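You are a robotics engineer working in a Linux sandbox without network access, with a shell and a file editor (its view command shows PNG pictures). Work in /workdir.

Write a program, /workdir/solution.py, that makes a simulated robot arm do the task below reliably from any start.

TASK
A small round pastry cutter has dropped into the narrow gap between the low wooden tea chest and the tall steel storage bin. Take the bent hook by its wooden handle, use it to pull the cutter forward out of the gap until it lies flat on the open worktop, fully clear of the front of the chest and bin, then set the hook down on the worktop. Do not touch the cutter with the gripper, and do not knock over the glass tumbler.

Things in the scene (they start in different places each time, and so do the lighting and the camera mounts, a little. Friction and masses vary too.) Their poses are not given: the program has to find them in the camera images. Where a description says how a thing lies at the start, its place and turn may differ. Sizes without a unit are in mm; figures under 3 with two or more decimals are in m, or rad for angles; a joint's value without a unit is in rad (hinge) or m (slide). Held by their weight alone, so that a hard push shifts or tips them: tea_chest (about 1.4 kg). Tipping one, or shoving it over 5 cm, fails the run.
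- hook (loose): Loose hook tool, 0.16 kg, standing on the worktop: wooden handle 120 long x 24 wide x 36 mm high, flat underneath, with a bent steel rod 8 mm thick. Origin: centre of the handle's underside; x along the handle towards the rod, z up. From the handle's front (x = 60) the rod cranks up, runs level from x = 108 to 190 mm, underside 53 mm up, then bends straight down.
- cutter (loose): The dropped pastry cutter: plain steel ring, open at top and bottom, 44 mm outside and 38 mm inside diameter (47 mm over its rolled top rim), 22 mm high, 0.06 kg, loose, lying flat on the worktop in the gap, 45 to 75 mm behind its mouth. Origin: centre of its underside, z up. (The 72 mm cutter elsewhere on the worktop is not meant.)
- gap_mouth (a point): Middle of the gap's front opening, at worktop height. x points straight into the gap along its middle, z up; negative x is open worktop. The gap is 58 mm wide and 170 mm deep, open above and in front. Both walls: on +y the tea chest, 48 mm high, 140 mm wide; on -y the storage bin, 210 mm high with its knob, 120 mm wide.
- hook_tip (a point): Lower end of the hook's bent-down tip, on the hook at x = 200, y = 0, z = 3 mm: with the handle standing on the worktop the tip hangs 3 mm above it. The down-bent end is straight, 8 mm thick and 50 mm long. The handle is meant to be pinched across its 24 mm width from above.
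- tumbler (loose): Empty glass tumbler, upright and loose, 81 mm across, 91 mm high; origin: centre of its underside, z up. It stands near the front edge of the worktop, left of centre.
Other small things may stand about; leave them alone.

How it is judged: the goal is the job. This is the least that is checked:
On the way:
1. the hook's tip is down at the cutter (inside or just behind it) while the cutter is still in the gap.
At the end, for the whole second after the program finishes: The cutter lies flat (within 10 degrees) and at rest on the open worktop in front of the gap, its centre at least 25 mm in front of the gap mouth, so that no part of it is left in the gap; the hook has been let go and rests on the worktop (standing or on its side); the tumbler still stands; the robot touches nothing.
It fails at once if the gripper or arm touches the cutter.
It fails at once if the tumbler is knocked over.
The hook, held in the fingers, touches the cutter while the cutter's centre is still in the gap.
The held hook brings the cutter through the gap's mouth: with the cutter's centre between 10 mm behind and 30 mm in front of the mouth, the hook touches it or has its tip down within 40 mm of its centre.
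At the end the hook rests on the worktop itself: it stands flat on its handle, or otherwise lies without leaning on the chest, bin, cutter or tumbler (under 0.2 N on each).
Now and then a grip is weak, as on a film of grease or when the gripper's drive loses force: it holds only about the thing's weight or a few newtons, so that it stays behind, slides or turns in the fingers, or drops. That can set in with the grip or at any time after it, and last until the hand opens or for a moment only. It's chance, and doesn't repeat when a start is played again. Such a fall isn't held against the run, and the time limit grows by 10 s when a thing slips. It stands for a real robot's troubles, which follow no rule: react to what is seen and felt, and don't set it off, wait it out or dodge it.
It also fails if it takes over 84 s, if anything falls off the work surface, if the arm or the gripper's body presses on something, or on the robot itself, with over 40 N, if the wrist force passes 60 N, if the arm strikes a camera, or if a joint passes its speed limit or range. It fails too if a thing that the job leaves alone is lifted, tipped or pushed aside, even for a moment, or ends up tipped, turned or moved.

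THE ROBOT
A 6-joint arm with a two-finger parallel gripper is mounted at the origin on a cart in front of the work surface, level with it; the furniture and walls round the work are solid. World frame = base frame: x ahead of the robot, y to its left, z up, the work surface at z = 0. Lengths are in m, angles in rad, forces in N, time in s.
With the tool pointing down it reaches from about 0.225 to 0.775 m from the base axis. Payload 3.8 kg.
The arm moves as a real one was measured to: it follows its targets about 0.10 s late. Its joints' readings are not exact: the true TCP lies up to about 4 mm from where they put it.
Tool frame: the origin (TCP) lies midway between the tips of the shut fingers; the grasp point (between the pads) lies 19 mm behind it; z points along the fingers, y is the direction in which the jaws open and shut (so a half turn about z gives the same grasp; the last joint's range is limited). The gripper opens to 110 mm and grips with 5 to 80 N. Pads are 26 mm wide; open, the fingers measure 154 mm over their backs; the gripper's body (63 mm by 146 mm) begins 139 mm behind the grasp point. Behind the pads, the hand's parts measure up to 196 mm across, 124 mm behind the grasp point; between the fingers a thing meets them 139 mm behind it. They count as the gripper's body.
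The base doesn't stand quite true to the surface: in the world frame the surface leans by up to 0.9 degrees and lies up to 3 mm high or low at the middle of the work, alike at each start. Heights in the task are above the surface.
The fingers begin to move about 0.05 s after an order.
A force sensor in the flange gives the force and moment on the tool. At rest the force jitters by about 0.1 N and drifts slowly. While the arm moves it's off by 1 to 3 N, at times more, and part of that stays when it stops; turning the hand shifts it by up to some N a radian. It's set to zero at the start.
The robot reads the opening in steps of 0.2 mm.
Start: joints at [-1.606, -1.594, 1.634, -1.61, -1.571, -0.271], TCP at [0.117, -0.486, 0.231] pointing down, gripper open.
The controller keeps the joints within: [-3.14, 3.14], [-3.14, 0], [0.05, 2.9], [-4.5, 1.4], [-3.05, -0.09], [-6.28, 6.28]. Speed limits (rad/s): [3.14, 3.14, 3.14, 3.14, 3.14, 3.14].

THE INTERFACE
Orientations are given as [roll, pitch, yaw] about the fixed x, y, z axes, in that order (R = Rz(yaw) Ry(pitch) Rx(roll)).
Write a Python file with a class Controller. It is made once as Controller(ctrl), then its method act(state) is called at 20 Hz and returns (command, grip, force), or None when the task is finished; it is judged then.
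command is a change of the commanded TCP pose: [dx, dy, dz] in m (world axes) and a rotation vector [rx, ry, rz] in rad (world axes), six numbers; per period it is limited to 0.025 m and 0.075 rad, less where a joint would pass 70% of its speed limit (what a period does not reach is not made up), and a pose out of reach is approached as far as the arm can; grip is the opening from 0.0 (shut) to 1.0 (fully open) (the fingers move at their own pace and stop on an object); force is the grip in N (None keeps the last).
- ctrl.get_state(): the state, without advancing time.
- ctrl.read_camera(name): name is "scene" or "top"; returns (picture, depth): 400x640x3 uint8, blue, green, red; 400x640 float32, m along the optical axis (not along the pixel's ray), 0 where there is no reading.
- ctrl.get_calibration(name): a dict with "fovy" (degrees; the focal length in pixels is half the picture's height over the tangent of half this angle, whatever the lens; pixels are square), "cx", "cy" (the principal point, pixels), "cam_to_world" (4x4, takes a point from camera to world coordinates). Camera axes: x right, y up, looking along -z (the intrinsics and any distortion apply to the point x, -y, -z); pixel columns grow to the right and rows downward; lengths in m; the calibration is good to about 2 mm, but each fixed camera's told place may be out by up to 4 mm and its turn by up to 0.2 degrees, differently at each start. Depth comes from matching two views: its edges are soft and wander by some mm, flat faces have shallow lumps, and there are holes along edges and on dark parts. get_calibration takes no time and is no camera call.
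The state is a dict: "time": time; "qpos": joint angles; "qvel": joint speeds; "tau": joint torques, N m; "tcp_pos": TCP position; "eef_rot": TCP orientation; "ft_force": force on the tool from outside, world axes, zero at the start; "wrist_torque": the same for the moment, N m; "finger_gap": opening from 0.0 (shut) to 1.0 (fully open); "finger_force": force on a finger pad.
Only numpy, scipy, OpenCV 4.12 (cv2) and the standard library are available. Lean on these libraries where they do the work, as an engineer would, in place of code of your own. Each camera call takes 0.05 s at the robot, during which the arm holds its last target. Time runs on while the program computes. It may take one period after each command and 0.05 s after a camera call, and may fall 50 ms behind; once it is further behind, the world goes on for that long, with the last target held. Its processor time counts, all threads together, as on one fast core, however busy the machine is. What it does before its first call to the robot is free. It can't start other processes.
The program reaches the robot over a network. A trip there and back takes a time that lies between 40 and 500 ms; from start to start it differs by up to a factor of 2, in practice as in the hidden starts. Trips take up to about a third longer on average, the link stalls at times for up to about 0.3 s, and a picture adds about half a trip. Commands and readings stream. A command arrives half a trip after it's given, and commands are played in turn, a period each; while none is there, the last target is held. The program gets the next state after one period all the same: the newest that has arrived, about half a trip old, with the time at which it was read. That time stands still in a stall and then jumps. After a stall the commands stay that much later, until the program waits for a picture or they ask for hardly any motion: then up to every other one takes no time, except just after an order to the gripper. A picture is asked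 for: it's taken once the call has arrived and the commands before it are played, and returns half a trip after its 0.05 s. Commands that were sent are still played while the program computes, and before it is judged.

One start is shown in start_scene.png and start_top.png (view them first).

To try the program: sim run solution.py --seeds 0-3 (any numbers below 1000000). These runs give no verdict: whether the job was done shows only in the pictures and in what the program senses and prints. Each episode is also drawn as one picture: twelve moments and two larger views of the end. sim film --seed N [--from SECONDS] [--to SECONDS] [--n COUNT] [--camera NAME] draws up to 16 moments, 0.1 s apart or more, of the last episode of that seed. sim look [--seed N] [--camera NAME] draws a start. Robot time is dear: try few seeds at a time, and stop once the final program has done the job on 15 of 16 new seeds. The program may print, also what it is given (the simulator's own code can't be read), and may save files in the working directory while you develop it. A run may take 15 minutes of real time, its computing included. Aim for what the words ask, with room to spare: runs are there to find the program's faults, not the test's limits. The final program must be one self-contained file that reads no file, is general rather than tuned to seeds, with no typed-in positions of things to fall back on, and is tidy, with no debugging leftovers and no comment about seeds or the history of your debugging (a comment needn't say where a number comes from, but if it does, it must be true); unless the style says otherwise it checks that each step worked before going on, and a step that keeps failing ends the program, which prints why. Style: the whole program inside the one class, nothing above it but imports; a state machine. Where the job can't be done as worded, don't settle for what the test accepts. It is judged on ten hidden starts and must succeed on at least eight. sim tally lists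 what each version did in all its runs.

View /workdir/start_scene.png

View /workdir/start_top.png

```bash
cd /workdir; ls -la; sim --help; sim run --help; sim film --help; sim look --help; nproc; python3 -c "import cv2,scipy,numpy;print(cv2.__version__,scipy.__version__,numpy.__version__)"; python3 -c "import matplotlib"
```

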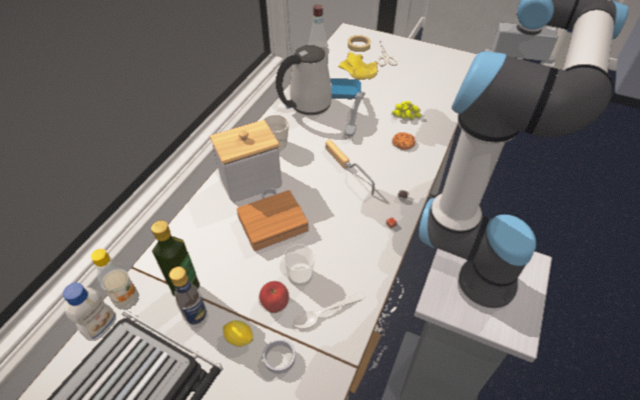

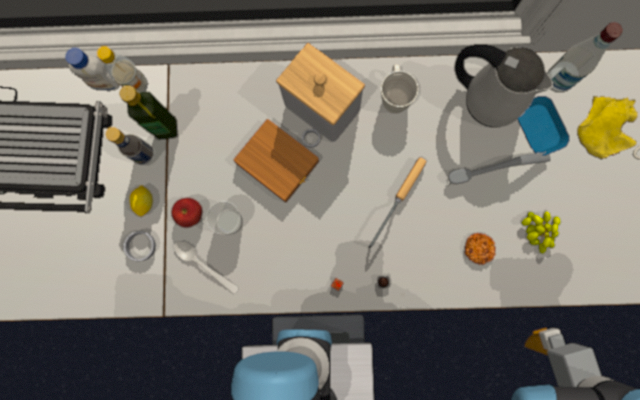

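```text
total 764
drwxr-xr-x  3 agent agent   4096 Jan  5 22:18 .
drwxr-xr-x 23 root  root    4096 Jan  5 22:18 ..
drwxr-xr-x  2 agent agent   4096 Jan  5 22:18 pics
-rw-r--r--  1 agent agent 412692 Jan  1  1970 start_scene.png
-rw-r--r--  1 agent agent 352376 Jan  1  1970 start_top.png
usage: sim [-h] {run,look,film,tally} ...

positional arguments:
  {run,look,film,tally}

options:
  -h, --help            show this help message and exit
usage: sim run [-h] [--seeds SEEDS] [--film] program

positional arguments:
  program

options:
  -h, --help     show this help message and exit
  --seeds SEEDS
  --film
usage: sim film [-h] [--seed SEED] [--from START] [--to STOP] [--n N]
                [--camera CAMERA]

options:
  -h, --help       show this help message and exit
  --seed SEED
  --from START
  --to STOP
  --n N
  --camera CAMERA
usage: sim look [-h] [--seed SEED] [--camera CAMERA]

options:
  -h, --help       show this help message and exit
  --seed SEED
  --camera CAMERA
4
4.12.0 1.16.1 2.3.5
Traceback (most recent call last):
  File "<string>", line 1, in <module>
    import matplotlib
ModuleNotFoundError: No module named 'matplotlib'
```

```bash
cd /workdir; mkdir -p data; cat > cap.py <<'E'
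import numpy as np, pickle, os, time
class Controller:
    def __init__(s, ctrl): s.c=ctrl
    def act(s, st):
        d={'state':st}
        for n in ('top','scene'):
            d[n]=[s.c.read_camera(n) for _ in range(4 if n=='top' else 3)]
            d[n+'_cal']=s.c.get_calibration(n)
        f='data/%d.pkl'%time.time_ns()
        pickle.dump(d,open(f,'wb'))
        print(f, st['time'], s.c.get_state()['time'])
        return None
E
sim run cap.py --seeds 0-7; ls data pics
```

```text
seed 0: ran (3.93 s)
  peaks (forces smoothed over 0.04 s; joint_speed as a share of its limit): {'wrist_N': 0.03, 'joint_speed': 0.0}
  printed:
    data/1799187707762792918.pkl 0.0 2.5333
seed 1: ran (4.92 s)
  peaks (forces smoothed over 0.04 s; joint_speed as a share of its limit): {'wrist_N': 0.03, 'joint_speed': 0.0}
  printed:
    data/1799187708938259446.pkl 0.0 3.4417
seed 2: ran (5.23 s)
  peaks (forces smoothed over 0.04 s; joint_speed as a share of its limit): {'wrist_N': 0.03, 'joint_speed': 0.0}
  printed:
    data/1799187709633786174.pkl 0.0 3.7667
seed 3: ran (4.94 s)
  peaks (forces smoothed over 0.04 s; joint_speed as a share of its limit): {'wrist_N': 0.03, 'joint_speed': 0.0}
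  printed:
    data/1799187709289853235.pkl 0.0 3.4917
seed 4: ran (4.41 s)
  peaks (forces smoothed over 0.04 s; joint_speed as a share of its limit): {'wrist_N': 0.03, 'joint_speed': 0.0}
  printed:
    data/1799187728771708948.pkl 0.0 2.9667
seed 5: ran (5.67 s)
  peaks (forces smoothed over 0.04 s; joint_speed as a share of its limit): {'wrist_N': 0.03, 'joint_speed': 0.0}
  printed:
    data/1799187730955278677.pkl 0.0 4.1417
seed 6: ran (4.97 s)
  peaks (forces smoothed over 0.04 s; joint_speed as a share of its limit): {'wrist_N': 0.03, 'joint_speed': 0.0}
  printed:
    data/1799187730818213232.pkl 0.0 3.525
seed 7: ran (3.88 s)
  peaks (forces smoothed over 0.04 s; joint_speed as a share of its limit): {'wrist_N': 0.03, 'joint_speed': 0.0}
  printed:
    data/1799187731729259390.pkl 0.0 2.4833
8 run
data:
1799187707762792918.pkl
1799187708938259446.pkl
1799187709289853235.pkl
1799187709633786174.pkl
1799187728771708948.pkl
1799187730818213232.pkl
1799187730955278677.pkl
1799187731729259390.pkl

pics:
```

```bash
cd /workdir/data; mv *7762792918.pkl s0.pkl; mv *8938259446.pkl s1.pkl; mv *9633786174.pkl s2.pkl; mv *9289853235.pkl s3.pkl; mv *8771708948.pkl s4.pkl; mv *0955278677.pkl s5.pkl; mv *0818213232.pkl s6.pkl; mv *1729259390.pkl s7.pkl; cd ..; cat > v.py <<'E'
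import pickle,numpy as np,cv2
np.set_printoptions(precision=4,suppress=True)
D=[pickle.load(open(f'data/s{i}.pkl','rb')) for i in range(8)]
print(D[0]['state'])
for d in D[:3]: print(d['top_cal'],d['scene_cal'])
for n in('top','scene'):
    cv2.imwrite(f'pics/all_{n}.png',np.vstack([np.hstack([D[2*r+c][n][0][0] for c in range(2)]) for r in range(4)]))
E
python3 v.py
```

View /workdir/pics/all_top.png

View /workdir/pics/all_scene.png

```text
{'time': 0.0, 'qpos': array([-1.6063, -1.5943,  1.6338, -1.6103, -1.5708, -0.2713]), 'qvel': array([ 0.0003, -0.0005, -0.0009,  0.0003, -0.0011,  0.0004]), 'tau': array([  0.1024, -23.2546, -24.5718,  -2.8186,   0.011 ,   0.0014]), 'tcp_pos': array([ 0.1168, -0.4862,  0.2311]), 'eef_rot': array([-3.1416,  0.    ,  1.8066]), 'ft_force': array([0., 0., 0.]), 'wrist_torque': array([-0.    , -0.0005,  0.0003]), 'finger_force': 0.0, 'finger_gap': 0.9993846153846154}
{'fovy': 41.215266419780534, 'cx': 327.26841302933764, 'cy': 198.26148367809185, 'cam_to_world': array([[ 0.004 ,  0.9896, -0.1441,  0.3316],
       [-1.    ,  0.0034, -0.0048, -0.051 ],
       [-0.0042,  0.1441,  0.9896,  1.3388],
       [ 0.    ,  0.    ,  0.    ,  1.    ]])} {'fovy': 46.943469168043165, 'cx': 325.9893691582246, 'cy': 198.56720423673582, 'cam_to_world': array([[-0.922 ,  0.2896, -0.2572,  0.1384],
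       [-0.3872, -0.7078,  0.5908,  0.731 ],
       [-0.011 ,  0.6443,  0.7647,  1.0755],
       [ 0.    ,  0.    ,  0.    ,  1.    ]])}
{'fovy': 41.215266419780534, 'cx': 327.26841302933764, 'cy': 198.26148367809185, 'cam_to_world': array([[-0.0192,  0.9926, -0.1195,  0.3338],
       [-0.9998, -0.0192,  0.0015, -0.0624],
       [-0.0008,  0.1195,  0.9928,  1.3358],
       [ 0.    ,  0.    ,  0.    ,  1.    ]])} {'fovy': 46.943469168043165, 'cx': 325.9893691582246, 'cy': 198.56720423673582, 'cam_to_world': array([[-0.9011,  0.3333, -0.2773,  0.1537],
       [-0.4336, -0.6906,  0.5789,  0.7487],
       [ 0.0015,  0.6419,  0.7668,  1.0801],
       [ 0.    ,  0.    ,  0.    ,  1.    ]])}
{'fovy': 41.215266419780534, 'cx': 327.26841302933764, 'cy': 198.26148367809185, 'cam_to_world': array([[-0.0289,  0.9899, -0.139 ,  0.3186],
       [-0.9995, -0.0304, -0.0087, -0.0692],
       [-0.0129,  0.1387,  0.9903,  1.3625],
       [ 0.    ,  0.    ,  0.    ,  1.    ]])} {'fovy': 46.943469168043165, 'cx': 325.9893691582246, 'cy': 198.56720423673582, 'cam_to_world': array([[-0.9048,  0.3303, -0.2687,  0.1344],
       [-0.4257, -0.6923,  0.5826,  0.729 ],
       [ 0.0064,  0.6416,  0.767 ,  1.0861],
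       [ 0.    ,  0.    ,  0.    ,  1.    ]])}
```

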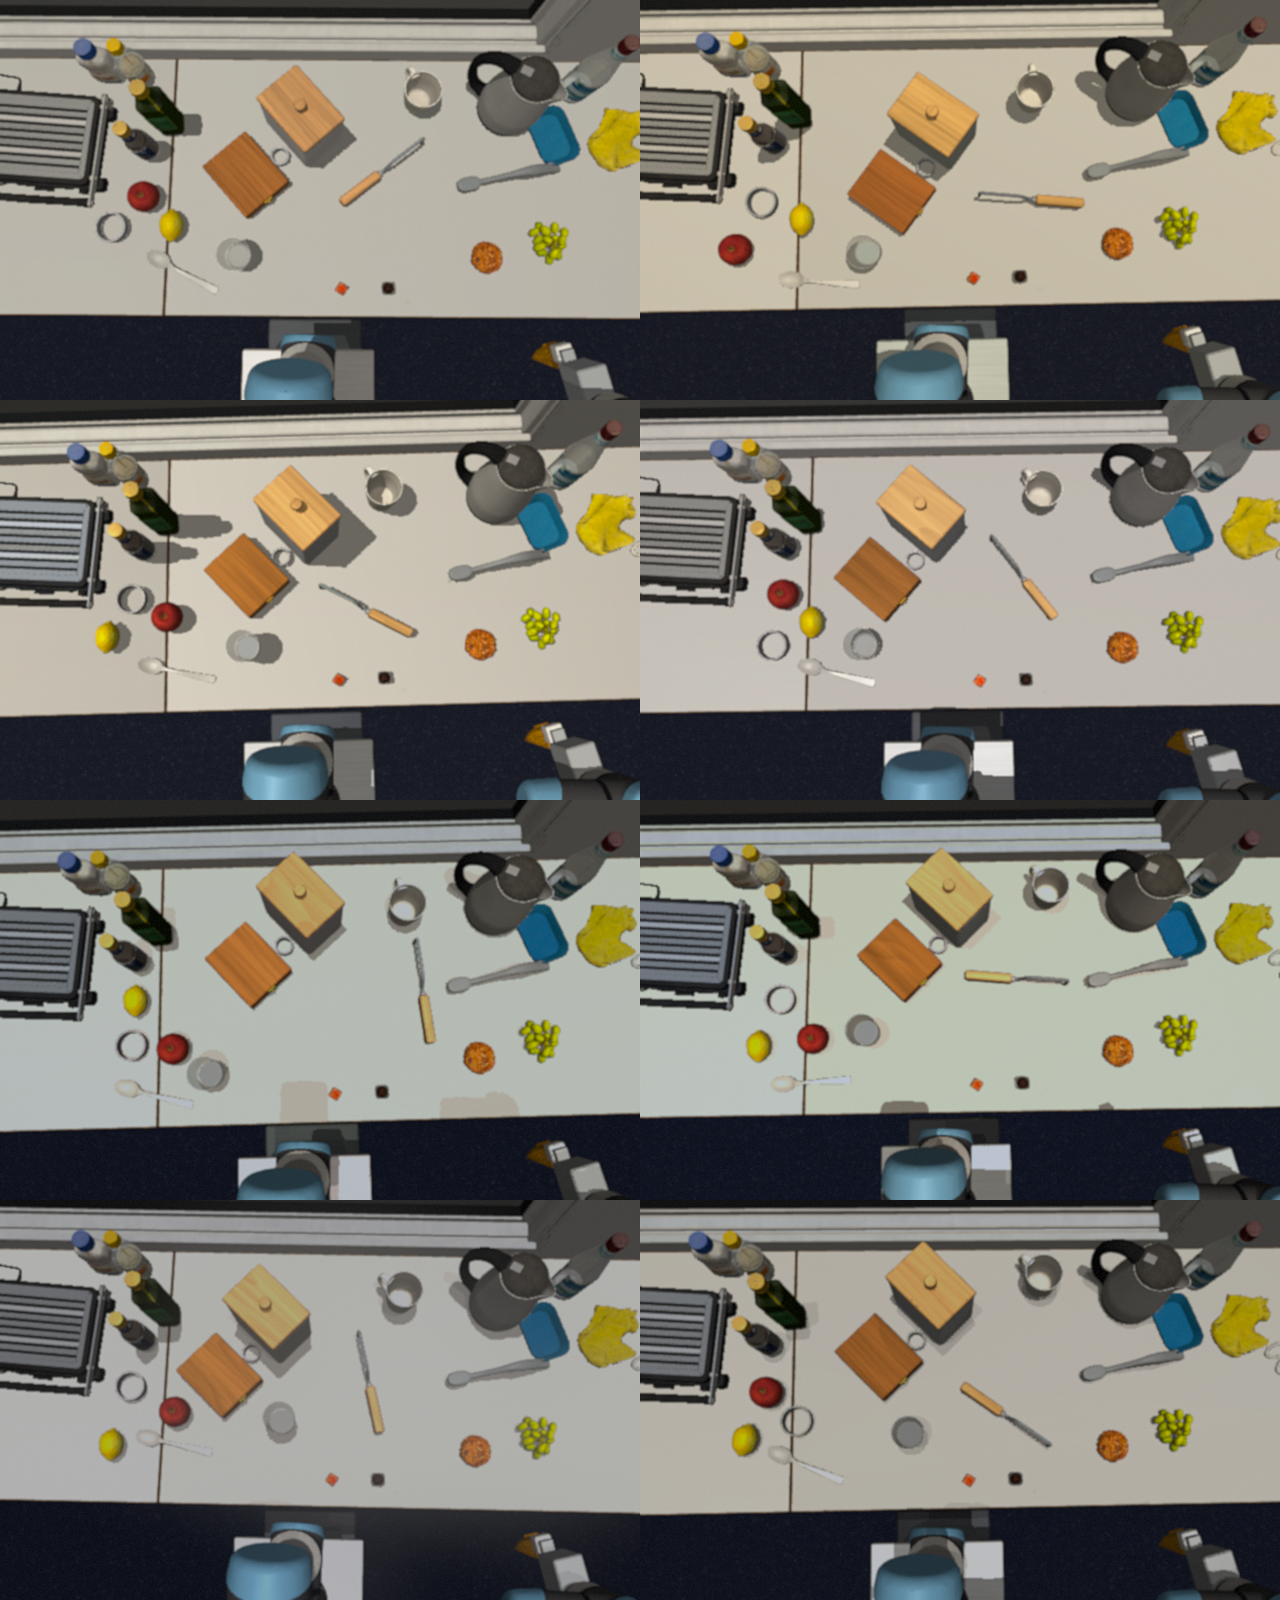

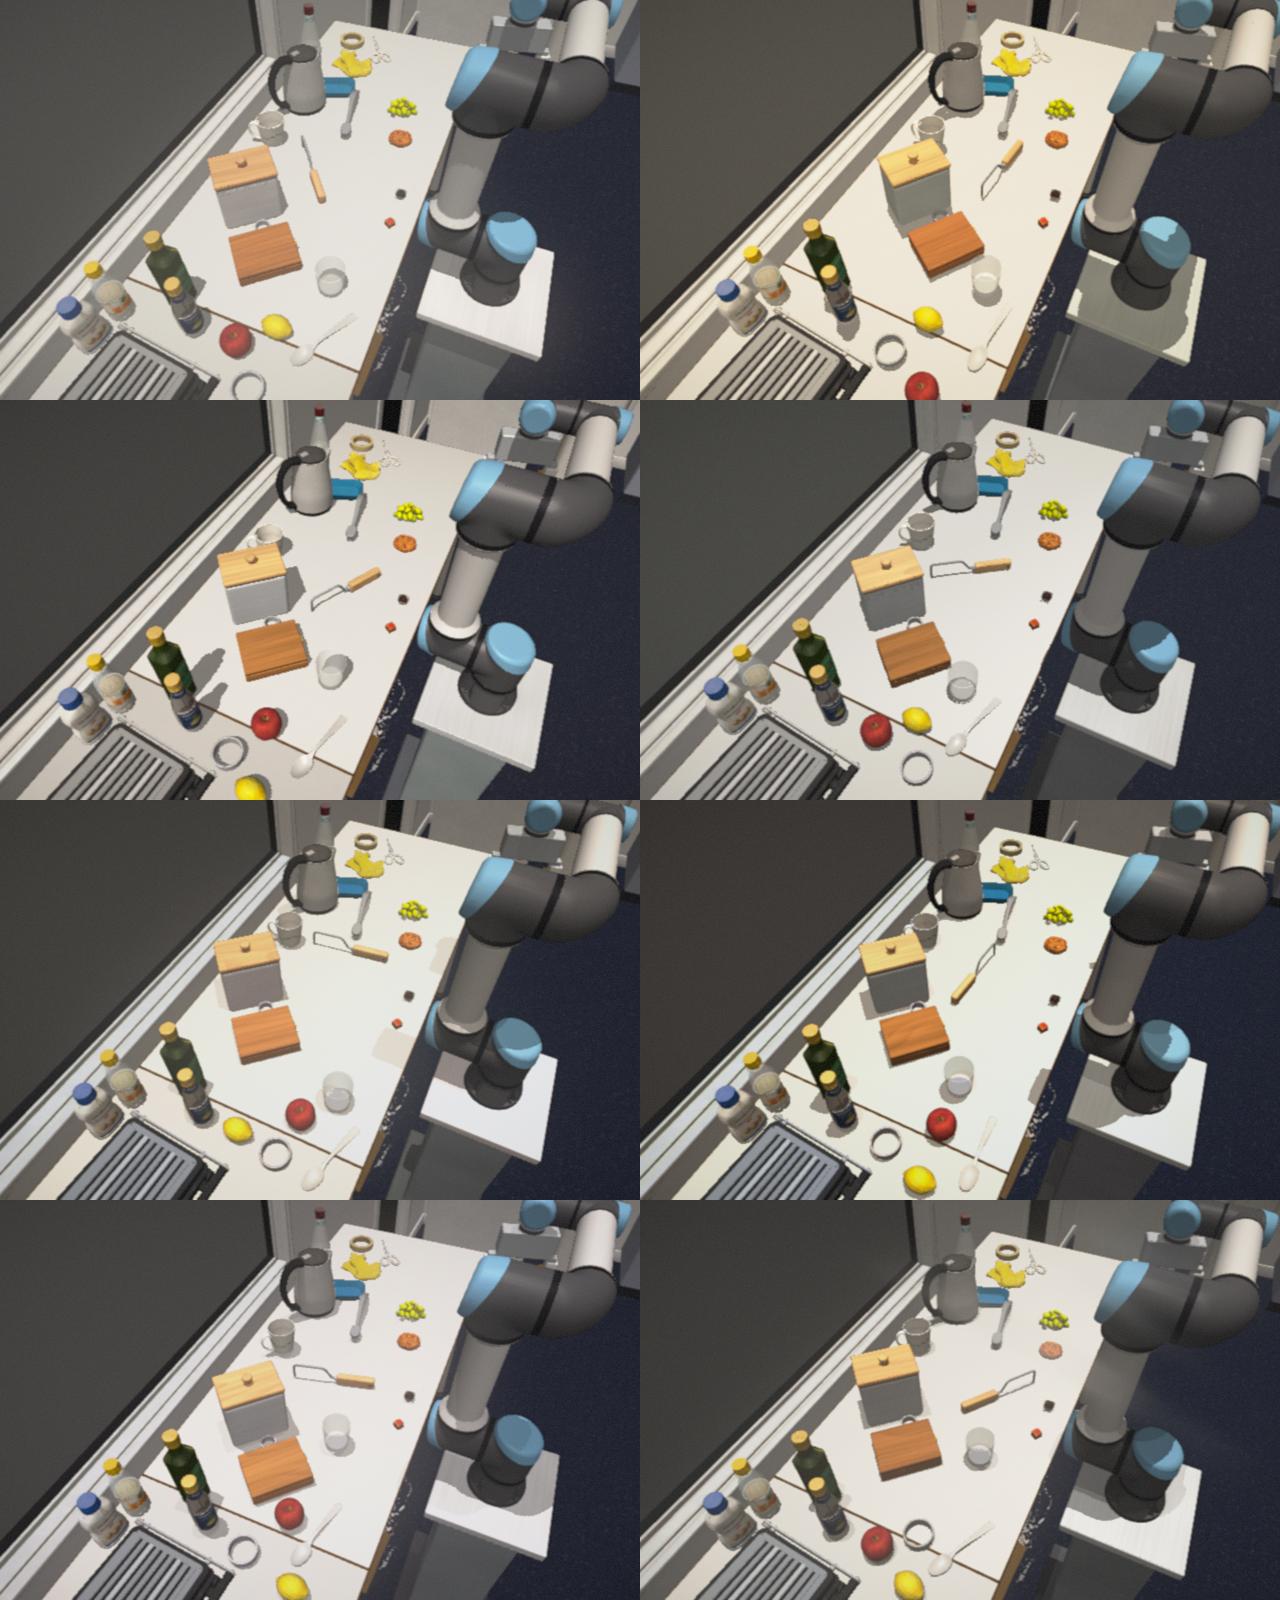

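```bash
cd /workdir; cat > lib.py <<'E'
import pickle,numpy as np,cv2
np.set_printoptions(precision=4,suppress=True,linewidth=160)
def load(i): return pickle.load(open(f'data/s{i}.pkl','rb'))
def cloud(dep,cal):
    f=200/np.tan(np.radians(cal['fovy'])/2)
    v,u=np.mgrid[:400,:640]
    p=np.stack([(u-cal['cx'])/f*dep,-(v-cal['cy'])/f*dep,-dep],-1)
    T=cal['cam_to_world']; P=p@T[:3,:3].T+T[:3,3]; P[dep==0]=np.nan; return P
def plane(P):
    m=(abs(P[...,2])<.02)&(P[...,0]>.25)&(P[...,0]<.8)&(abs(P[...,1])<.5)
    Q=P[m]
    for t in(.02,.008,.004,.003):
        A=np.c_[Q[:,:2],np.ones(len(Q))]; c=np.linalg.lstsq(A,Q[:,2],rcond=None)[0]; r=Q[:,2]-A@c; Q=Q[abs(r)<t]
    return c,r.std()
E
cat > v.py <<'E'
from lib import *
for n,box in(('top',(40,300,180,460)),('scene',(80,340,170,450))):
  rows=[]
  for i in range(8):
    d=load(i); P=cloud(d[n][0][1],d[n+'_cal']); c,s=plane(P); print(n,i,c,s,c@[.5,0,1])
    if i not in(1,2,6):continue
    H=[]
    for im,dep in d[n]:
        P=cloud(dep,d[n+'_cal']);H.append(P[...,2]-P[...,0]*c[0]-P[...,1]*c[1]-c[2])
    def col(h,lo,hi):
        o=cv2.applyColorMap(np.uint8(np.clip((np.nan_to_num(h)-lo)/(hi-lo),0,1)*255),cv2.COLORMAP_TURBO);o[np.isnan(h)]=0;return o
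    a,b,e,f=box
    rows.append(np.hstack([cv2.resize(x[a:b,e:f],None,fx=2.3,fy=2.3,interpolation=cv2.INTER_NEAREST if k else cv2.INTER_CUBIC) for k,x in enumerate((im,col(H[0],-.01,.07),col(np.nanmedian(H,0),-.01,.07)))]))
  cv2.imwrite(f'pics/h_{n}.png',np.vstack(rows))
E
python3 v.py 2>&1 | grep -v -i warn
```

View /workdir/pics/h_top.png

View /workdir/pics/h_scene.png

```text
  rows.append(np.hstack([cv2.resize(x[a:b,e:f],None,fx=2.3,fy=2.3,interpolation=cv2.INTER_NEAREST if k else cv2.INTER_CUBIC) for k,x in enumerate((im,col(H[0],-.01,.07),col(np.nanmedian(H,0),-.01,.07)))]))
top 0 [-0.0087  0.0075  0.013 ] 0.0021017341584986158 0.008637613129044711
top 1 [-0.0097  0.0095 -0.0001] 0.0021123049270854112 -0.004943942585846652
top 2 [-0.0063  0.0086  0.0073] 0.002110434777732177 0.004173376714721273
top 3 [-0.0096  0.004   0.0029] 0.002110676800161955 -0.0018617768008624257
top 4 [-0.0116  0.0062  0.01  ] 0.0020875174644208305 0.0041609391371185064
top 5 [-0.01    0.0065  0.0049] 0.0021157843781888044 -9.273313024433984e-05
top 6 [-0.0067  0.0057  0.0083] 0.0021233302407236373 0.004914708964438123
top 7 [-0.0046  0.0077  0.0028] 0.0021167797012331966 0.0005021318037321792
scene 0 [-0.0091  0.0101  0.0043] 0.0020516102940248463 -0.00028808217974620257
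scene 1 [-0.0086  0.0098  0.0039] 0.002061251246598939 -0.00040474874347749953
scene 2 [-0.0074  0.0095  0.0009] 0.0020733178251121113 -0.002860944170671357
scene 3 [-0.0048  0.0036  0.002 ] 0.002073975420359374 -0.0004103565995699529
scene 4 [-0.0103  0.0056  0.0062] 0.0020582427552946554 0.0010522206841077127
scene 5 [-0.008   0.0057  0.0038] 0.002071893871191228 -0.0002421072538998474
scene 6 [-0.0047  0.0066  0.006 ] 0.00205511927473883 0.003669051176202628
scene 7 [-0.0068  0.0069  0.0091] 0.0020571041161024017 0.0056971031616099704
```

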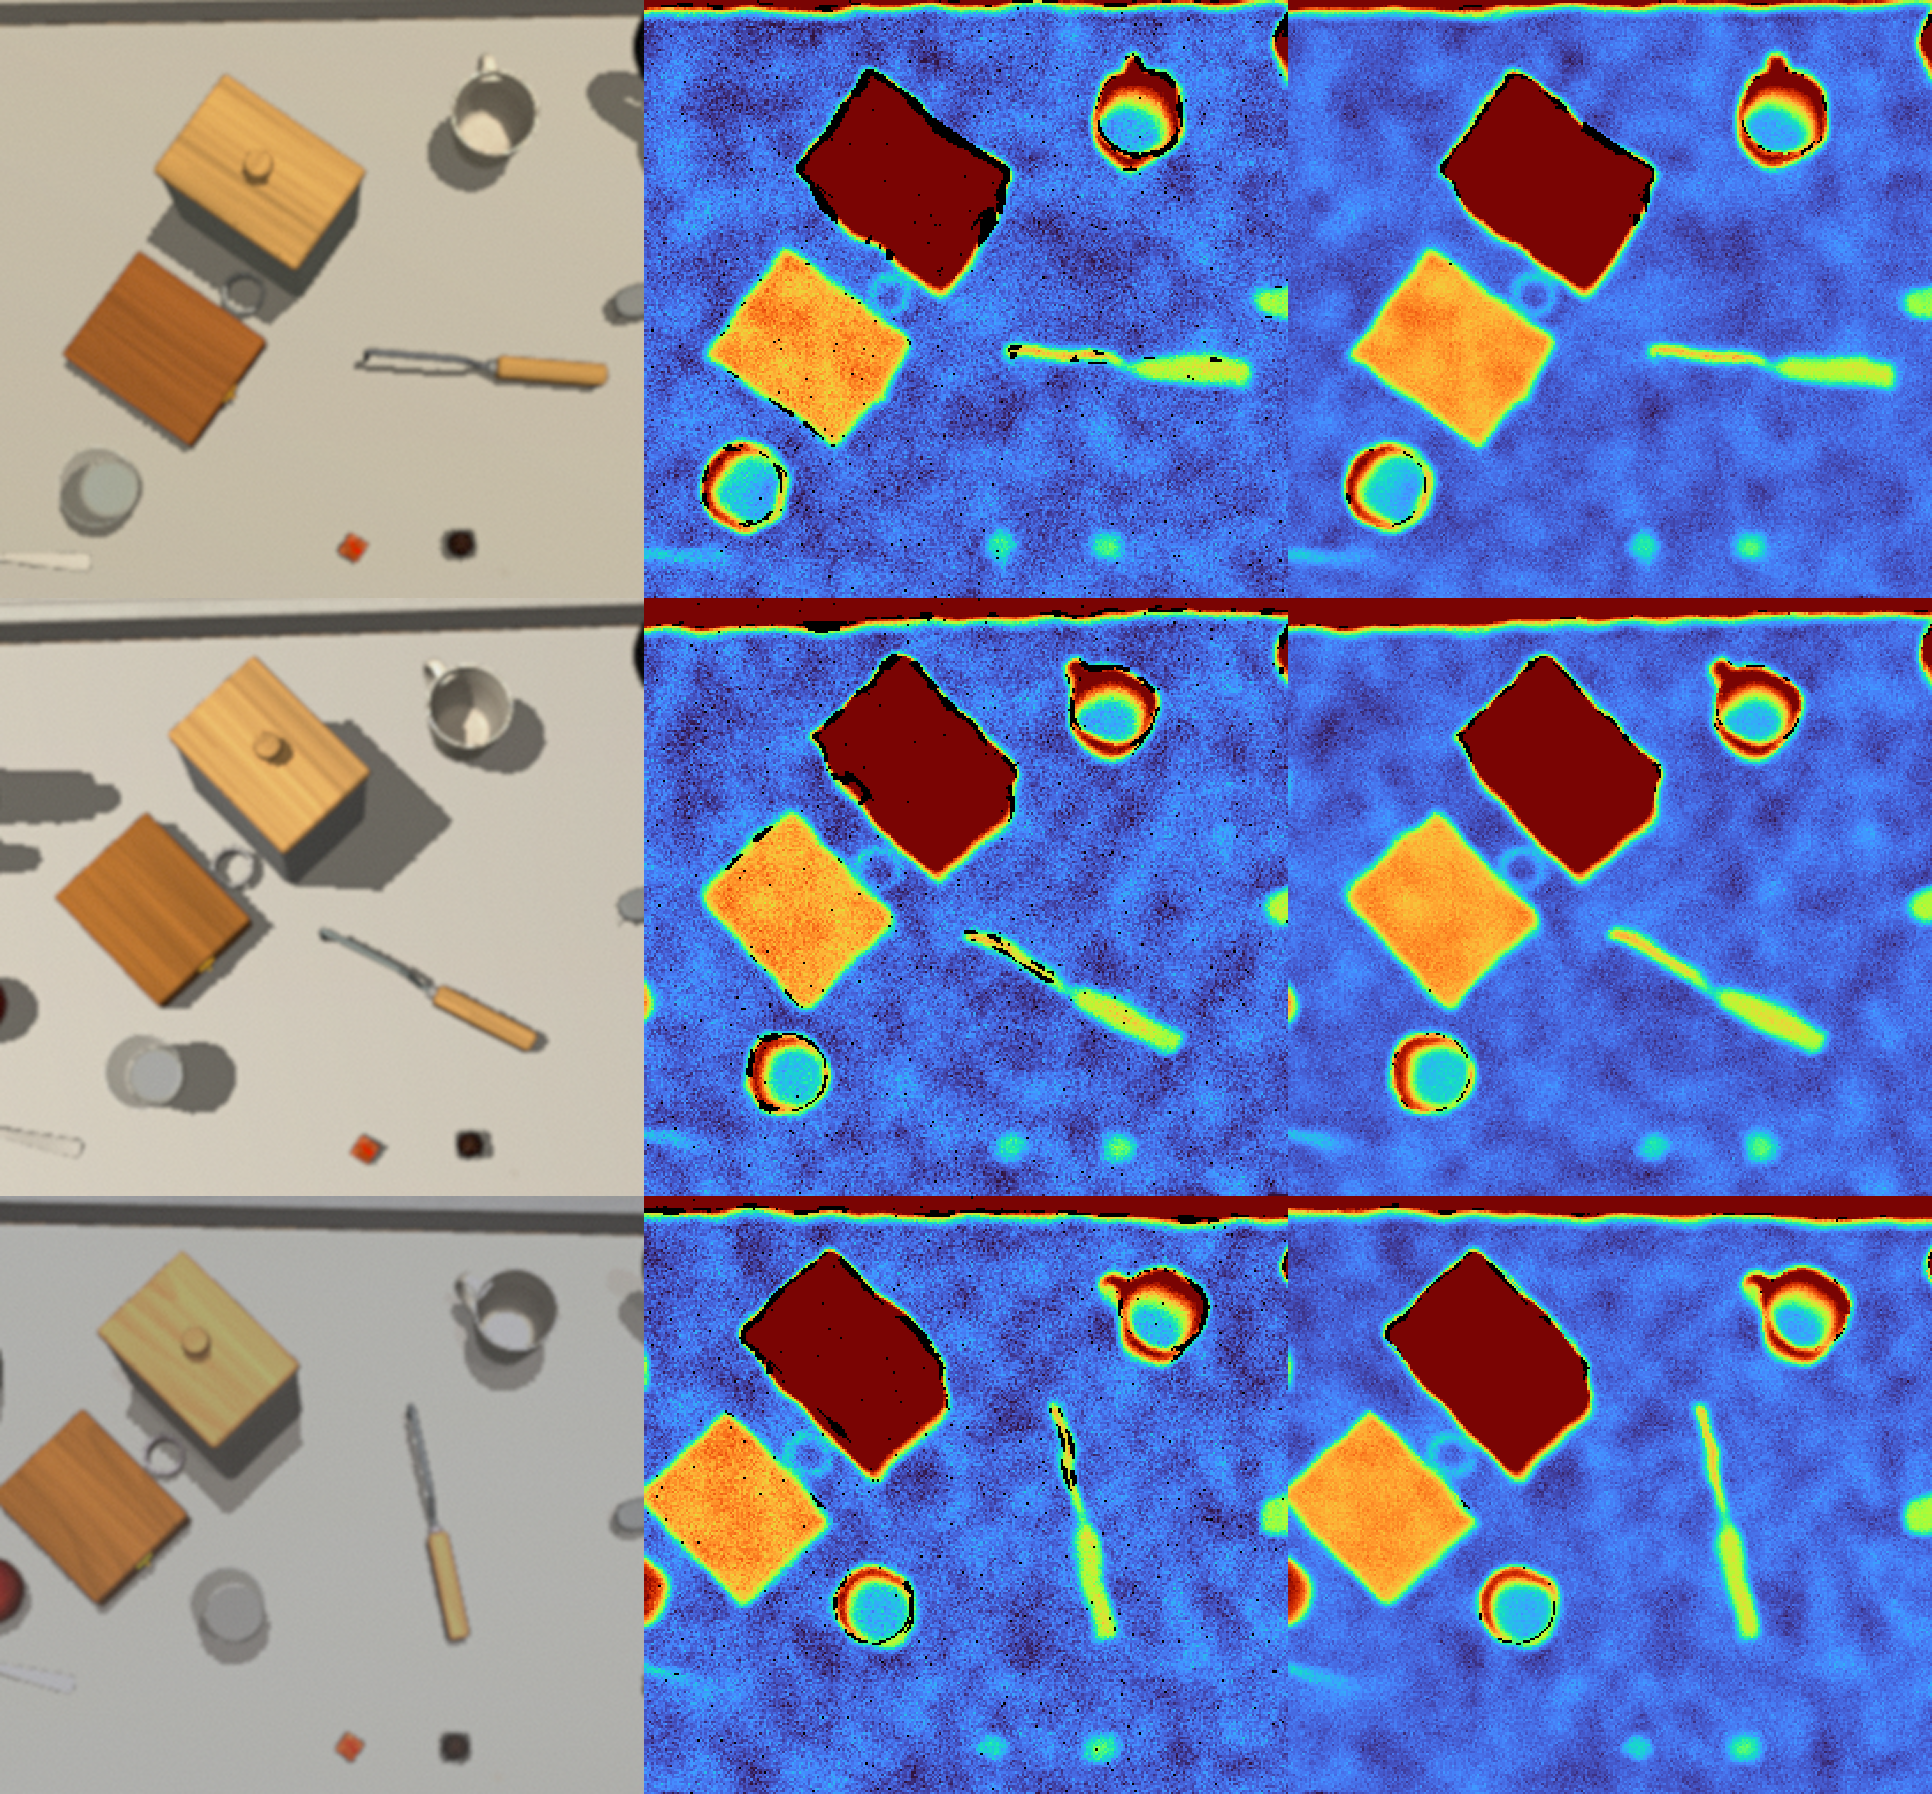

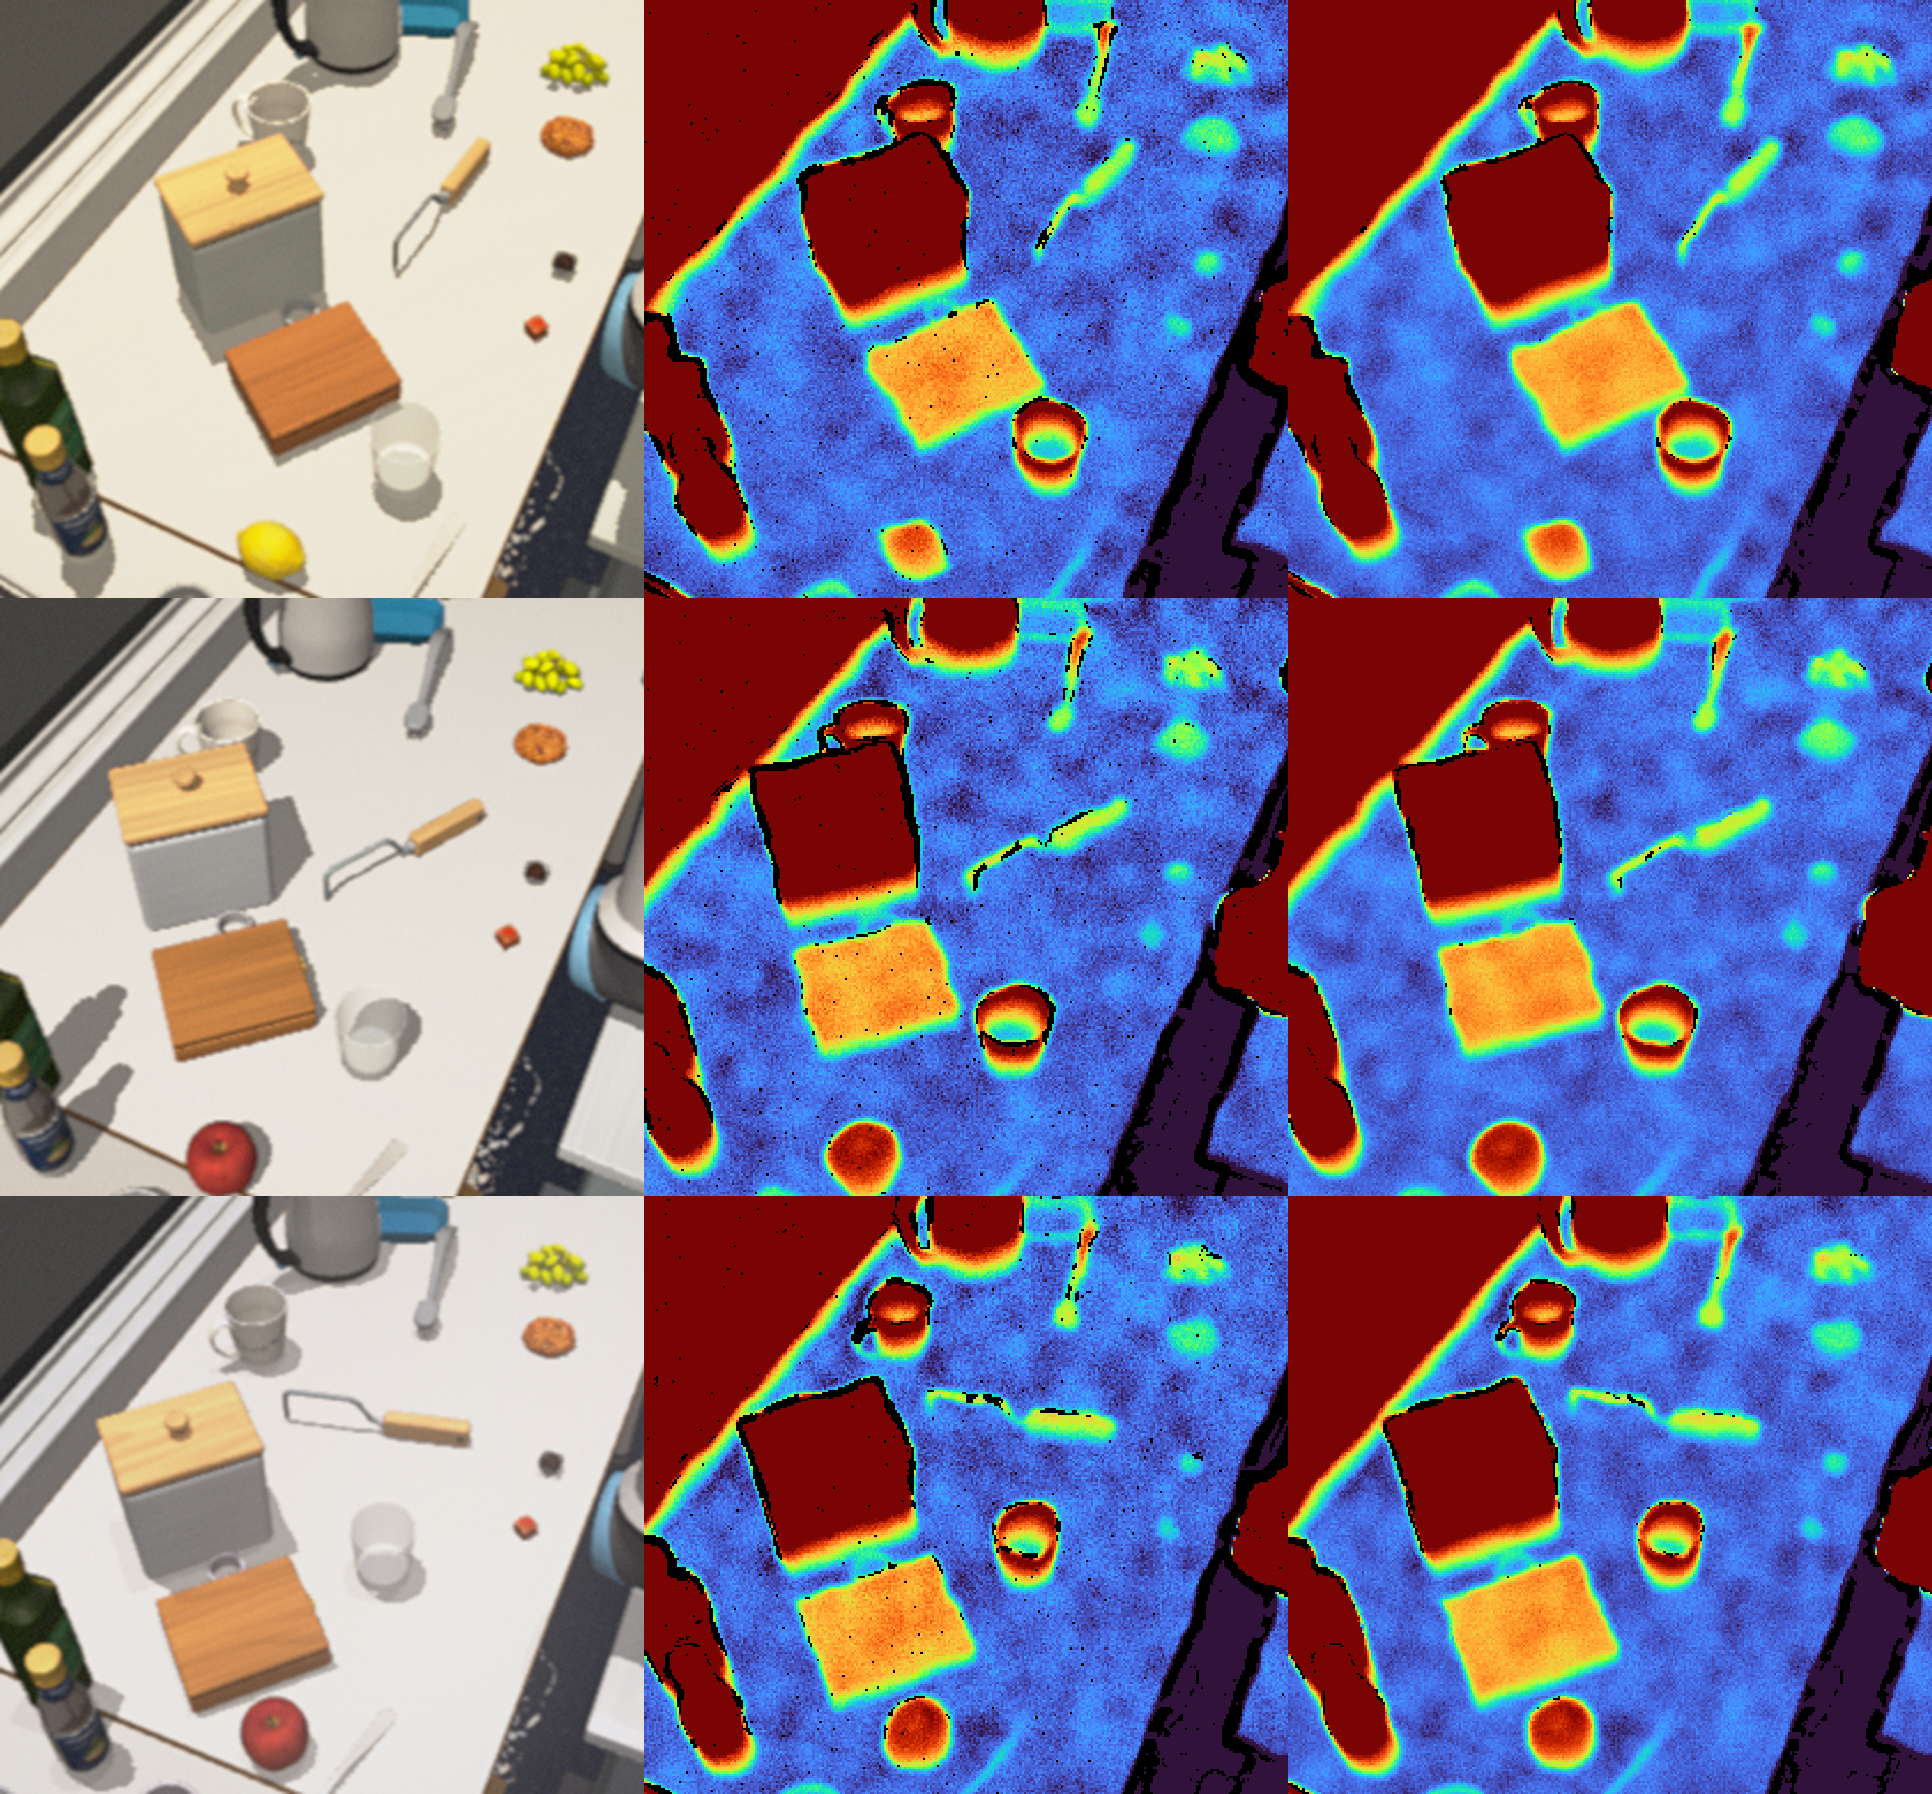

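```bash
cd /workdir; cat > solution.py <<'E'
from itertools import product
from types import SimpleNamespace

import cv2
import numpy as np
from scipy import ndimage, optimize, sparse
from scipy.sparse.csgraph import dijkstra
from scipy.spatial import ConvexHull
from scipy.spatial.transform import Rotation, Slerp


class Controller:
    """Pulls the pastry cutter out of the gap with the hook.

    A state machine: each state is a generator that yields one robot command per
    period and returns the next state (None ends the program).

        survey -> grasp -> carry -> insert -> pull -> park -> release -> survey

    A step whose check fails goes to release, so that the next survey starts afresh.

    Things are placed in the worktop frame: the world frame, levelled so that the
    worktop is z = 0. A "pose" is (x, y, yaw) in it, a "frame" is a 4x4 matrix.
    """

    PERIOD = 0.05
    CAMERAS = ("top", "scene")
    MAX_FAILURES = 3

    # Sizes of the things, m. Hook points are in the hook's own frame.
    CHEST = (0.170, 0.140, 0.048)
    BIN_WIDTH = 0.120
    GAP_WIDTH = 0.058
    HANDLE = (0.120, 0.024, 0.036)
    TIP = np.array([0.200, 0.0, 0.003])
    ROD_HEIGHT = 0.057
    ROD_RADIUS = 0.004
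    RING_INNER, RING_OUTER, RING_HEIGHT = 0.019, 0.0235, 0.022

    # The gripper.
    STROKE = 0.110
    OPENING = 0.060
    GRIP_FORCE = 60.0
    FINGERTIP_HEIGHT = 0.009

    # The hook travels low, heel down and tip up, so that it has little way to fall.
    CARRY_LIFT, CARRY_PITCH = 0.007, 0.13
    PULL_LIFT = 0.004
    PULL_OUT = 0.060        # cutter's centre in front of the mouth: the aim
    CLEAR_OUT = 0.038       # ... and the least that counts as done
    MARGIN = 0.030          # clearance that the planner tries to keep

    # The obstacle map covers what the arm can reach ahead of it.
    MAP_ORIGIN = np.array([0.10, -0.70])
    MAP_SHAPE = (225, 325)
    CELL = 0.004

    def __init__(self, ctrl):
        cv2.setNumThreads(1)
        self.ctrl = ctrl
        self.state = None
        self.cameras = {}
        self.worktop = None     # worktop frame in the world
        self.home = None        # TCP frame at the start, out of the cameras' way
        self.target = None      # commanded TCP frame in the world
        self.opening = self.OPENING
        self.tcp_in_hook = None
        self.holding = False
        self.mouth = self.cutter = self.hook = None
        self.distances = None
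        self.lane = None
        self.failures = {}
        self.machine = self.run()

    def act(self, state):
        self.state = state
        return next(self.machine, None)

    #STATES#

    # -------------------------------------------------------------- geometry

    @staticmethod
    def frame(position=(0, 0, 0), angles=(0, 0, 0)):
        matrix = np.eye(4)
        matrix[:3, :3] = Rotation.from_euler("xyz", angles).as_matrix()
        matrix[:3, 3] = position
        return matrix

    @staticmethod
    def apply(frame, points):
        return np.asarray(points) @ frame[:3, :3].T + frame[:3, 3]

    @staticmethod
    def wrap(angle):
        return (angle + np.pi) % (2 * np.pi) - np.pi

    def flat(self, pose):
        return self.frame((pose[0], pose[1], 0), (0, 0, pose[2]))

    def local(self, pose, points):
        return self.apply(np.linalg.inv(self.flat(pose)), points)

    def hook_frame(self, pose, lift=0.0, pitch=0.0):
        """The hook with its heel `lift` above the worktop and its tip pitched up."""
        heel = -self.HANDLE[0] / 2
        return (self.flat(pose) @ self.frame((heel, 0, lift), (0, -pitch, 0))
                @ self.frame((-heel, 0, 0)))

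    # --------------------------------------------------------------- cameras

    def look(self, name, count):
        """Averages some pictures into a view: colours, and points in the worktop frame."""
        pictures, depths = zip(*(self.ctrl.read_camera(name) for _ in range(count)))
        readings = np.count_nonzero(depths, axis=0).astype(np.float32)
        total = np.sum(depths, axis=0)
        nearby = cv2.blur(total, (5, 5)) / np.maximum(cv2.blur(readings, (5, 5)), 1e-3)
        depth = np.where(readings > 0, total / np.maximum(readings, 1), nearby)
        depth[depth < 0.1] = np.nan
        if name not in self.cameras:
            self.cameras[name] = self.level_camera(name, depth)
        camera = self.cameras[name]
        points = self.apply(camera.frame, camera.rays * depth[..., None])
        return SimpleNamespace(camera=camera, points=points, height=points[..., 2],
                               colour=np.mean(pictures, axis=0, dtype=np.float32))

    def level_camera(self, name, depth):
        """Fits the worktop's plane and places the camera relative to it."""
        told = self.ctrl.get_calibration(name)
        focal = depth.shape[0] / 2 / np.tan(np.radians(told["fovy"]) / 2)
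        row, col = np.indices(depth.shape)
        rays = np.dstack([(col - told["cx"]) / focal, (told["cy"] - row) / focal,
                          -np.ones(depth.shape)])
        to_world = np.array(told["cam_to_world"])
        points = self.apply(to_world, (rays * depth[..., None])[::3, ::3].reshape(-1, 3))
        points = points[(points[:, 0] > 0.225) & (np.hypot(*points[:, :2].T) < 0.8)]
        design = np.c_[points[:, :2], np.ones(len(points))]
        plane = np.zeros(3)
        for tolerance in (0.020, 0.008, 0.005, 0.004):
            near = np.abs(design @ plane - points[:, 2]) < tolerance
            plane = np.linalg.lstsq(design[near], points[near, 2], rcond=None)[0]
        return SimpleNamespace(focal=focal, centre=np.array([told["cx"], told["cy"]]),
                               rays=rays, plane=plane,
                               frame=np.linalg.inv(self.plane_frame(plane)) @ to_world)

    def plane_frame(self, plane):
        return self.frame((0, 0, plane[2]), (plane[1], -plane[0], 0))

    def project(self, view, points):
        """Pixel (column, row) of points in the worktop frame."""
        seen = self.apply(np.linalg.inv(view.camera.frame), points)
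        return view.camera.centre + view.camera.focal * seen[..., :2] * (-1, 1) / seen[..., 2:]

    def sample(self, view, image, points):
        pixels = self.project(view, points)
        return ndimage.map_coordinates(image, [pixels[..., 1], pixels[..., 0]],
                                       order=1, cval=np.nan)

    # ------------------------------------------------------------ perception

    def find_wooden_boxes(self, view, size):
        """Poses (up to a half turn) of the wooden blocks of this size, best fit first."""
        white = np.median(view.colour[np.abs(view.height) < 0.004][::20], axis=0)
        blue, green, red = np.moveaxis(view.colour / white, 2, 0)
        wood = (red - blue > 0.17 * (red + blue) + 0.02) & (red > green)
        wood &= (view.height > -0.01) & (view.height < size[2] + 0.03)
        outlines, _ = cv2.findContours(wood.astype(np.uint8), cv2.RETR_EXTERNAL,
                                       cv2.CHAIN_APPROX_NONE)
        found = []
        for outline in outlines:
            if len(outline) < 50:
                continue
            pixels = outline[:, 0]
            eye = view.camera.frame[:3, 3]
            rays = view.camera.rays[pixels[:, 1], pixels[:, 0]] @ view.camera.frame[:3, :3].T
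            edge = (eye + rays * (size[2] / 2 - eye[2]) / rays[:, 2:])[:, :2]
            centre, sides, degrees = cv2.minAreaRect(edge.astype(np.float32))
            excess = np.sort(sides)[::-1] - size[:2]
            if excess.min() < -0.015 or excess.max() > 0.02 + size[2]:
                continue
            fits = [self.fit_box(view, pixels, size, (*centre, np.radians(degrees + turn)))
                    for turn in (0, 90)]
            found.append(min(fits, key=lambda fit: fit[0]))
        self.dbg = found
        return [pose for error, pose in sorted(found, key=lambda fit: fit[0]) if error < 1.2]

    def fit_box(self, view, pixels, size, guess):
        """Fits a box's silhouette to an outline; returns the error in pixels and the pose."""
        corners = np.array(list(product((-0.5, 0.5), (-0.5, 0.5), (0, 1)))) * size

        def misfit(pose):
            sides = ConvexHull(self.project(view, self.apply(self.flat(pose), corners))).equations
            return (pixels @ sides[:, :2].T + sides[:, 2]).max(axis=1)

        fit = optimize.least_squares(misfit, guess, loss="cauchy", x_scale=(1, 1, 10), max_nfev=20)
        return np.percentile(np.abs(fit.fun), 70), fit.x

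    def find_mouth(self, views):
        """Finds the gap from the chest, and makes the cameras agree on where the chest is."""
        top, scene = views
        for chest in self.find_wooden_boxes(top, self.CHEST):
            for turn in (0, np.pi):
                frame = self.flat(chest + (0, 0, turn))
                middle = -(self.CHEST[1] + self.GAP_WIDTH) / 2
                lid = [(x, middle - (self.GAP_WIDTH + self.BIN_WIDTH) / 2, 0.18)
                       for x in np.linspace(-0.05, 0.05, 9)]
                if np.mean(self.sample(top, top.height, self.apply(frame, lid)) > 0.15) < 0.7:
                    continue
                mouth = self.apply(frame, (-self.CHEST[0] / 2, middle, 0))[:2]
                for other in self.find_wooden_boxes(scene, self.CHEST)[:1]:
                    half = (other - chest)[:2] / 2
                    print('half',half,self.wrap(2*(other-chest)[2])/2)#DBG
                    if np.linalg.norm(half) < 0.012:
                        mouth += half
                        for view, shift in ((top, half), (scene, -half)):
                            view.camera.frame[:2, 3] += shift
                            view.points[..., :2] += shift
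                return np.r_[mouth, self.wrap(chest[2] + turn)]
        return None

    def find_hook(self, view):
        """Pose of the hook if it stands on its handle: a handle with a raised rod at one end."""
        along, across = np.meshgrid(np.linspace(0.115, 0.185, 15), np.linspace(-0.015, 0.015, 31))
        rod = np.dstack([along, across, np.full(along.shape, self.ROD_HEIGHT)])
        for handle in self.find_wooden_boxes(view, self.HANDLE):
            for turn in (0, np.pi):
                pose = handle + (0, 0, turn)
                heights = self.sample(view, view.height, self.apply(self.flat(pose), rod))
                profile = np.median(np.nan_to_num(heights), axis=1)
                ridge = profile - max(profile[0], profile[-1])
                if ridge.max() > 0.012 and profile.max() > 0.025:
                    offset = np.average(across[:, 0], weights=np.maximum(ridge, 0))
                    print('rod',offset,ridge.max(),profile.max())#DBG
                    return pose + (0, 0, offset / along.mean())
        return None

    def find_cutter(self, view, xs, ys):
        """Best match of a low ring in the depth picture, among places in the gap's frame."""
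        height = np.nan_to_num(view.height, nan=1.0)
        hidden = ndimage.binary_dilation(height > self.RING_HEIGHT + 0.004, iterations=2)
        height[hidden] = np.nan
        grid = product(np.arange(*xs, 0.002), np.arange(*ys, 0.002), [0.8 * self.RING_HEIGHT])
        centres = self.apply(self.flat(self.mouth), list(grid))
        wall = (self.RING_INNER + self.RING_OUTER) / 2
        radius, angle = np.array(list(product(wall + 0.005 * np.arange(-3, 3),
                                              np.arange(20) * np.pi / 10))).T
        offsets = np.c_[radius * np.cos(angle), radius * np.sin(angle), 0 * angle]
        seen = np.ma.masked_invalid(self.sample(view, height, centres[:, None] + offsets))
        model = np.exp(-0.5 * ((radius - wall) / 0.0045) ** 2) + 0 * seen
        seen = seen - seen.mean(axis=1, keepdims=True)
        model = model - model.mean(axis=1, keepdims=True)
        match = (seen * model).mean(axis=1) / (model.std(axis=1) * np.hypot(seen.std(axis=1), 0.002))
        match = np.where(seen.count(axis=1) > 0.45 * len(offsets), match.filled(0), 0)
        best = np.argmax(match)
        print('ring',match[best],match[np.linalg.norm(centres-centres[best],axis=1)>.012].max(),seen.count(axis=1)[best]/120)#DBG
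        return centres[best] if match[best] > 0.5 else None
E
cat > t1.py <<'E'
from lib import *
import time,sys
from solution import Controller
class Fake:
    def __init__(s,d): s.d=d; s.k=0
    def read_camera(s,n): s.k+=1; return s.d[n][s.k%len(s.d[n])]
    def get_calibration(s,n): return s.d[n+'_cal']
def ortho(c,v,pose,z,xs,ys,res=.0007):
    X,Y=np.meshgrid(np.arange(*xs,res),np.arange(*ys,res)[::-1])
    p=c.project(v,c.apply(c.flat(pose),np.dstack([X,Y,X*0+z]))).astype('f')
    return cv2.remap(v.colour,p[...,0],p[...,1],cv2.INTER_CUBIC).clip(0,255).astype('u1'), lambda q:(int((q[0]-xs[0])/res),int((ys[1]-q[1])/res))
if __name__=='__main__':
  rows=[]
  for i in range(8):
    c=Controller(Fake(load(i))); t=time.process_time()
    V=[c.look('top',4),c.look('scene',3)]; t1=time.process_time()
    print('---',i)
    c.mouth=c.find_mouth(V); h=c.find_hook(V[0]); print([round(e,2) for e,p in c.dbg]); r=c.find_cutter(V[0],(-.14,.15),(-.07,.07))
    print(c.mouth,h,c.local(c.mouth,r),t1-t,time.process_time()-t1)
    for v in V: c.find_wooden_boxes(v,c.CHEST);print('chest',[round(e,2) for e,p in c.dbg])
    print('scene handle',[p-h for p in c.find_wooden_boxes(V[1],c.HANDLE)])
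    a,f=ortho(c,V[0],c.mouth,.02,(-.03,.2),(-.05,.1)); cv2.circle(a,f(c.local(c.mouth,r)),30,(0,0,255),1)
    b,f=ortho(c,V[0],c.mouth,.048,(-.03,.2),(-.05,.1)); cv2.rectangle(b,f((0,.029)),f((.17,.169)),(0,255,0),1)
    e,f=ortho(c,V[1],c.mouth,.0,(-.03,.2),(-.05,.1)); cv2.rectangle(e,f((0,-.029)),f((.17,-.169)),(0,255,0),1)
    g,f=ortho(c,V[0],h,.036,(-.08,.23),(-.05,.1)); cv2.rectangle(g,f((-.06,-.012)),f((.06,.012)),(0,255,0),1)
    k,f=ortho(c,V[0],h,.057,(.05,.23),(-.05,.1)); cv2.rectangle(k,f((.108,-.004)),f((.204,.004)),(0,255,0),1)
    rows.append(np.hstack([a,b,e,g,k]))
  cv2.imwrite('pics/t1.png',np.vstack(rows))
E
python3 t1.py
```

View /workdir/pics/t1.png

```text
Traceback (most recent call last):
  File "/workdir/t1.py", line 15, in <module>
    c=Controller(Fake(load(i))); t=time.process_time()
  File "/workdir/solution.py", line 73, in __init__
    self.machine = self.run()
                   ^^^^^^^^
AttributeError: 'Controller' object has no attribute 'run'
```

```text
The path /workdir/pics/t1.png does not exist. Please provide a valid path.
```

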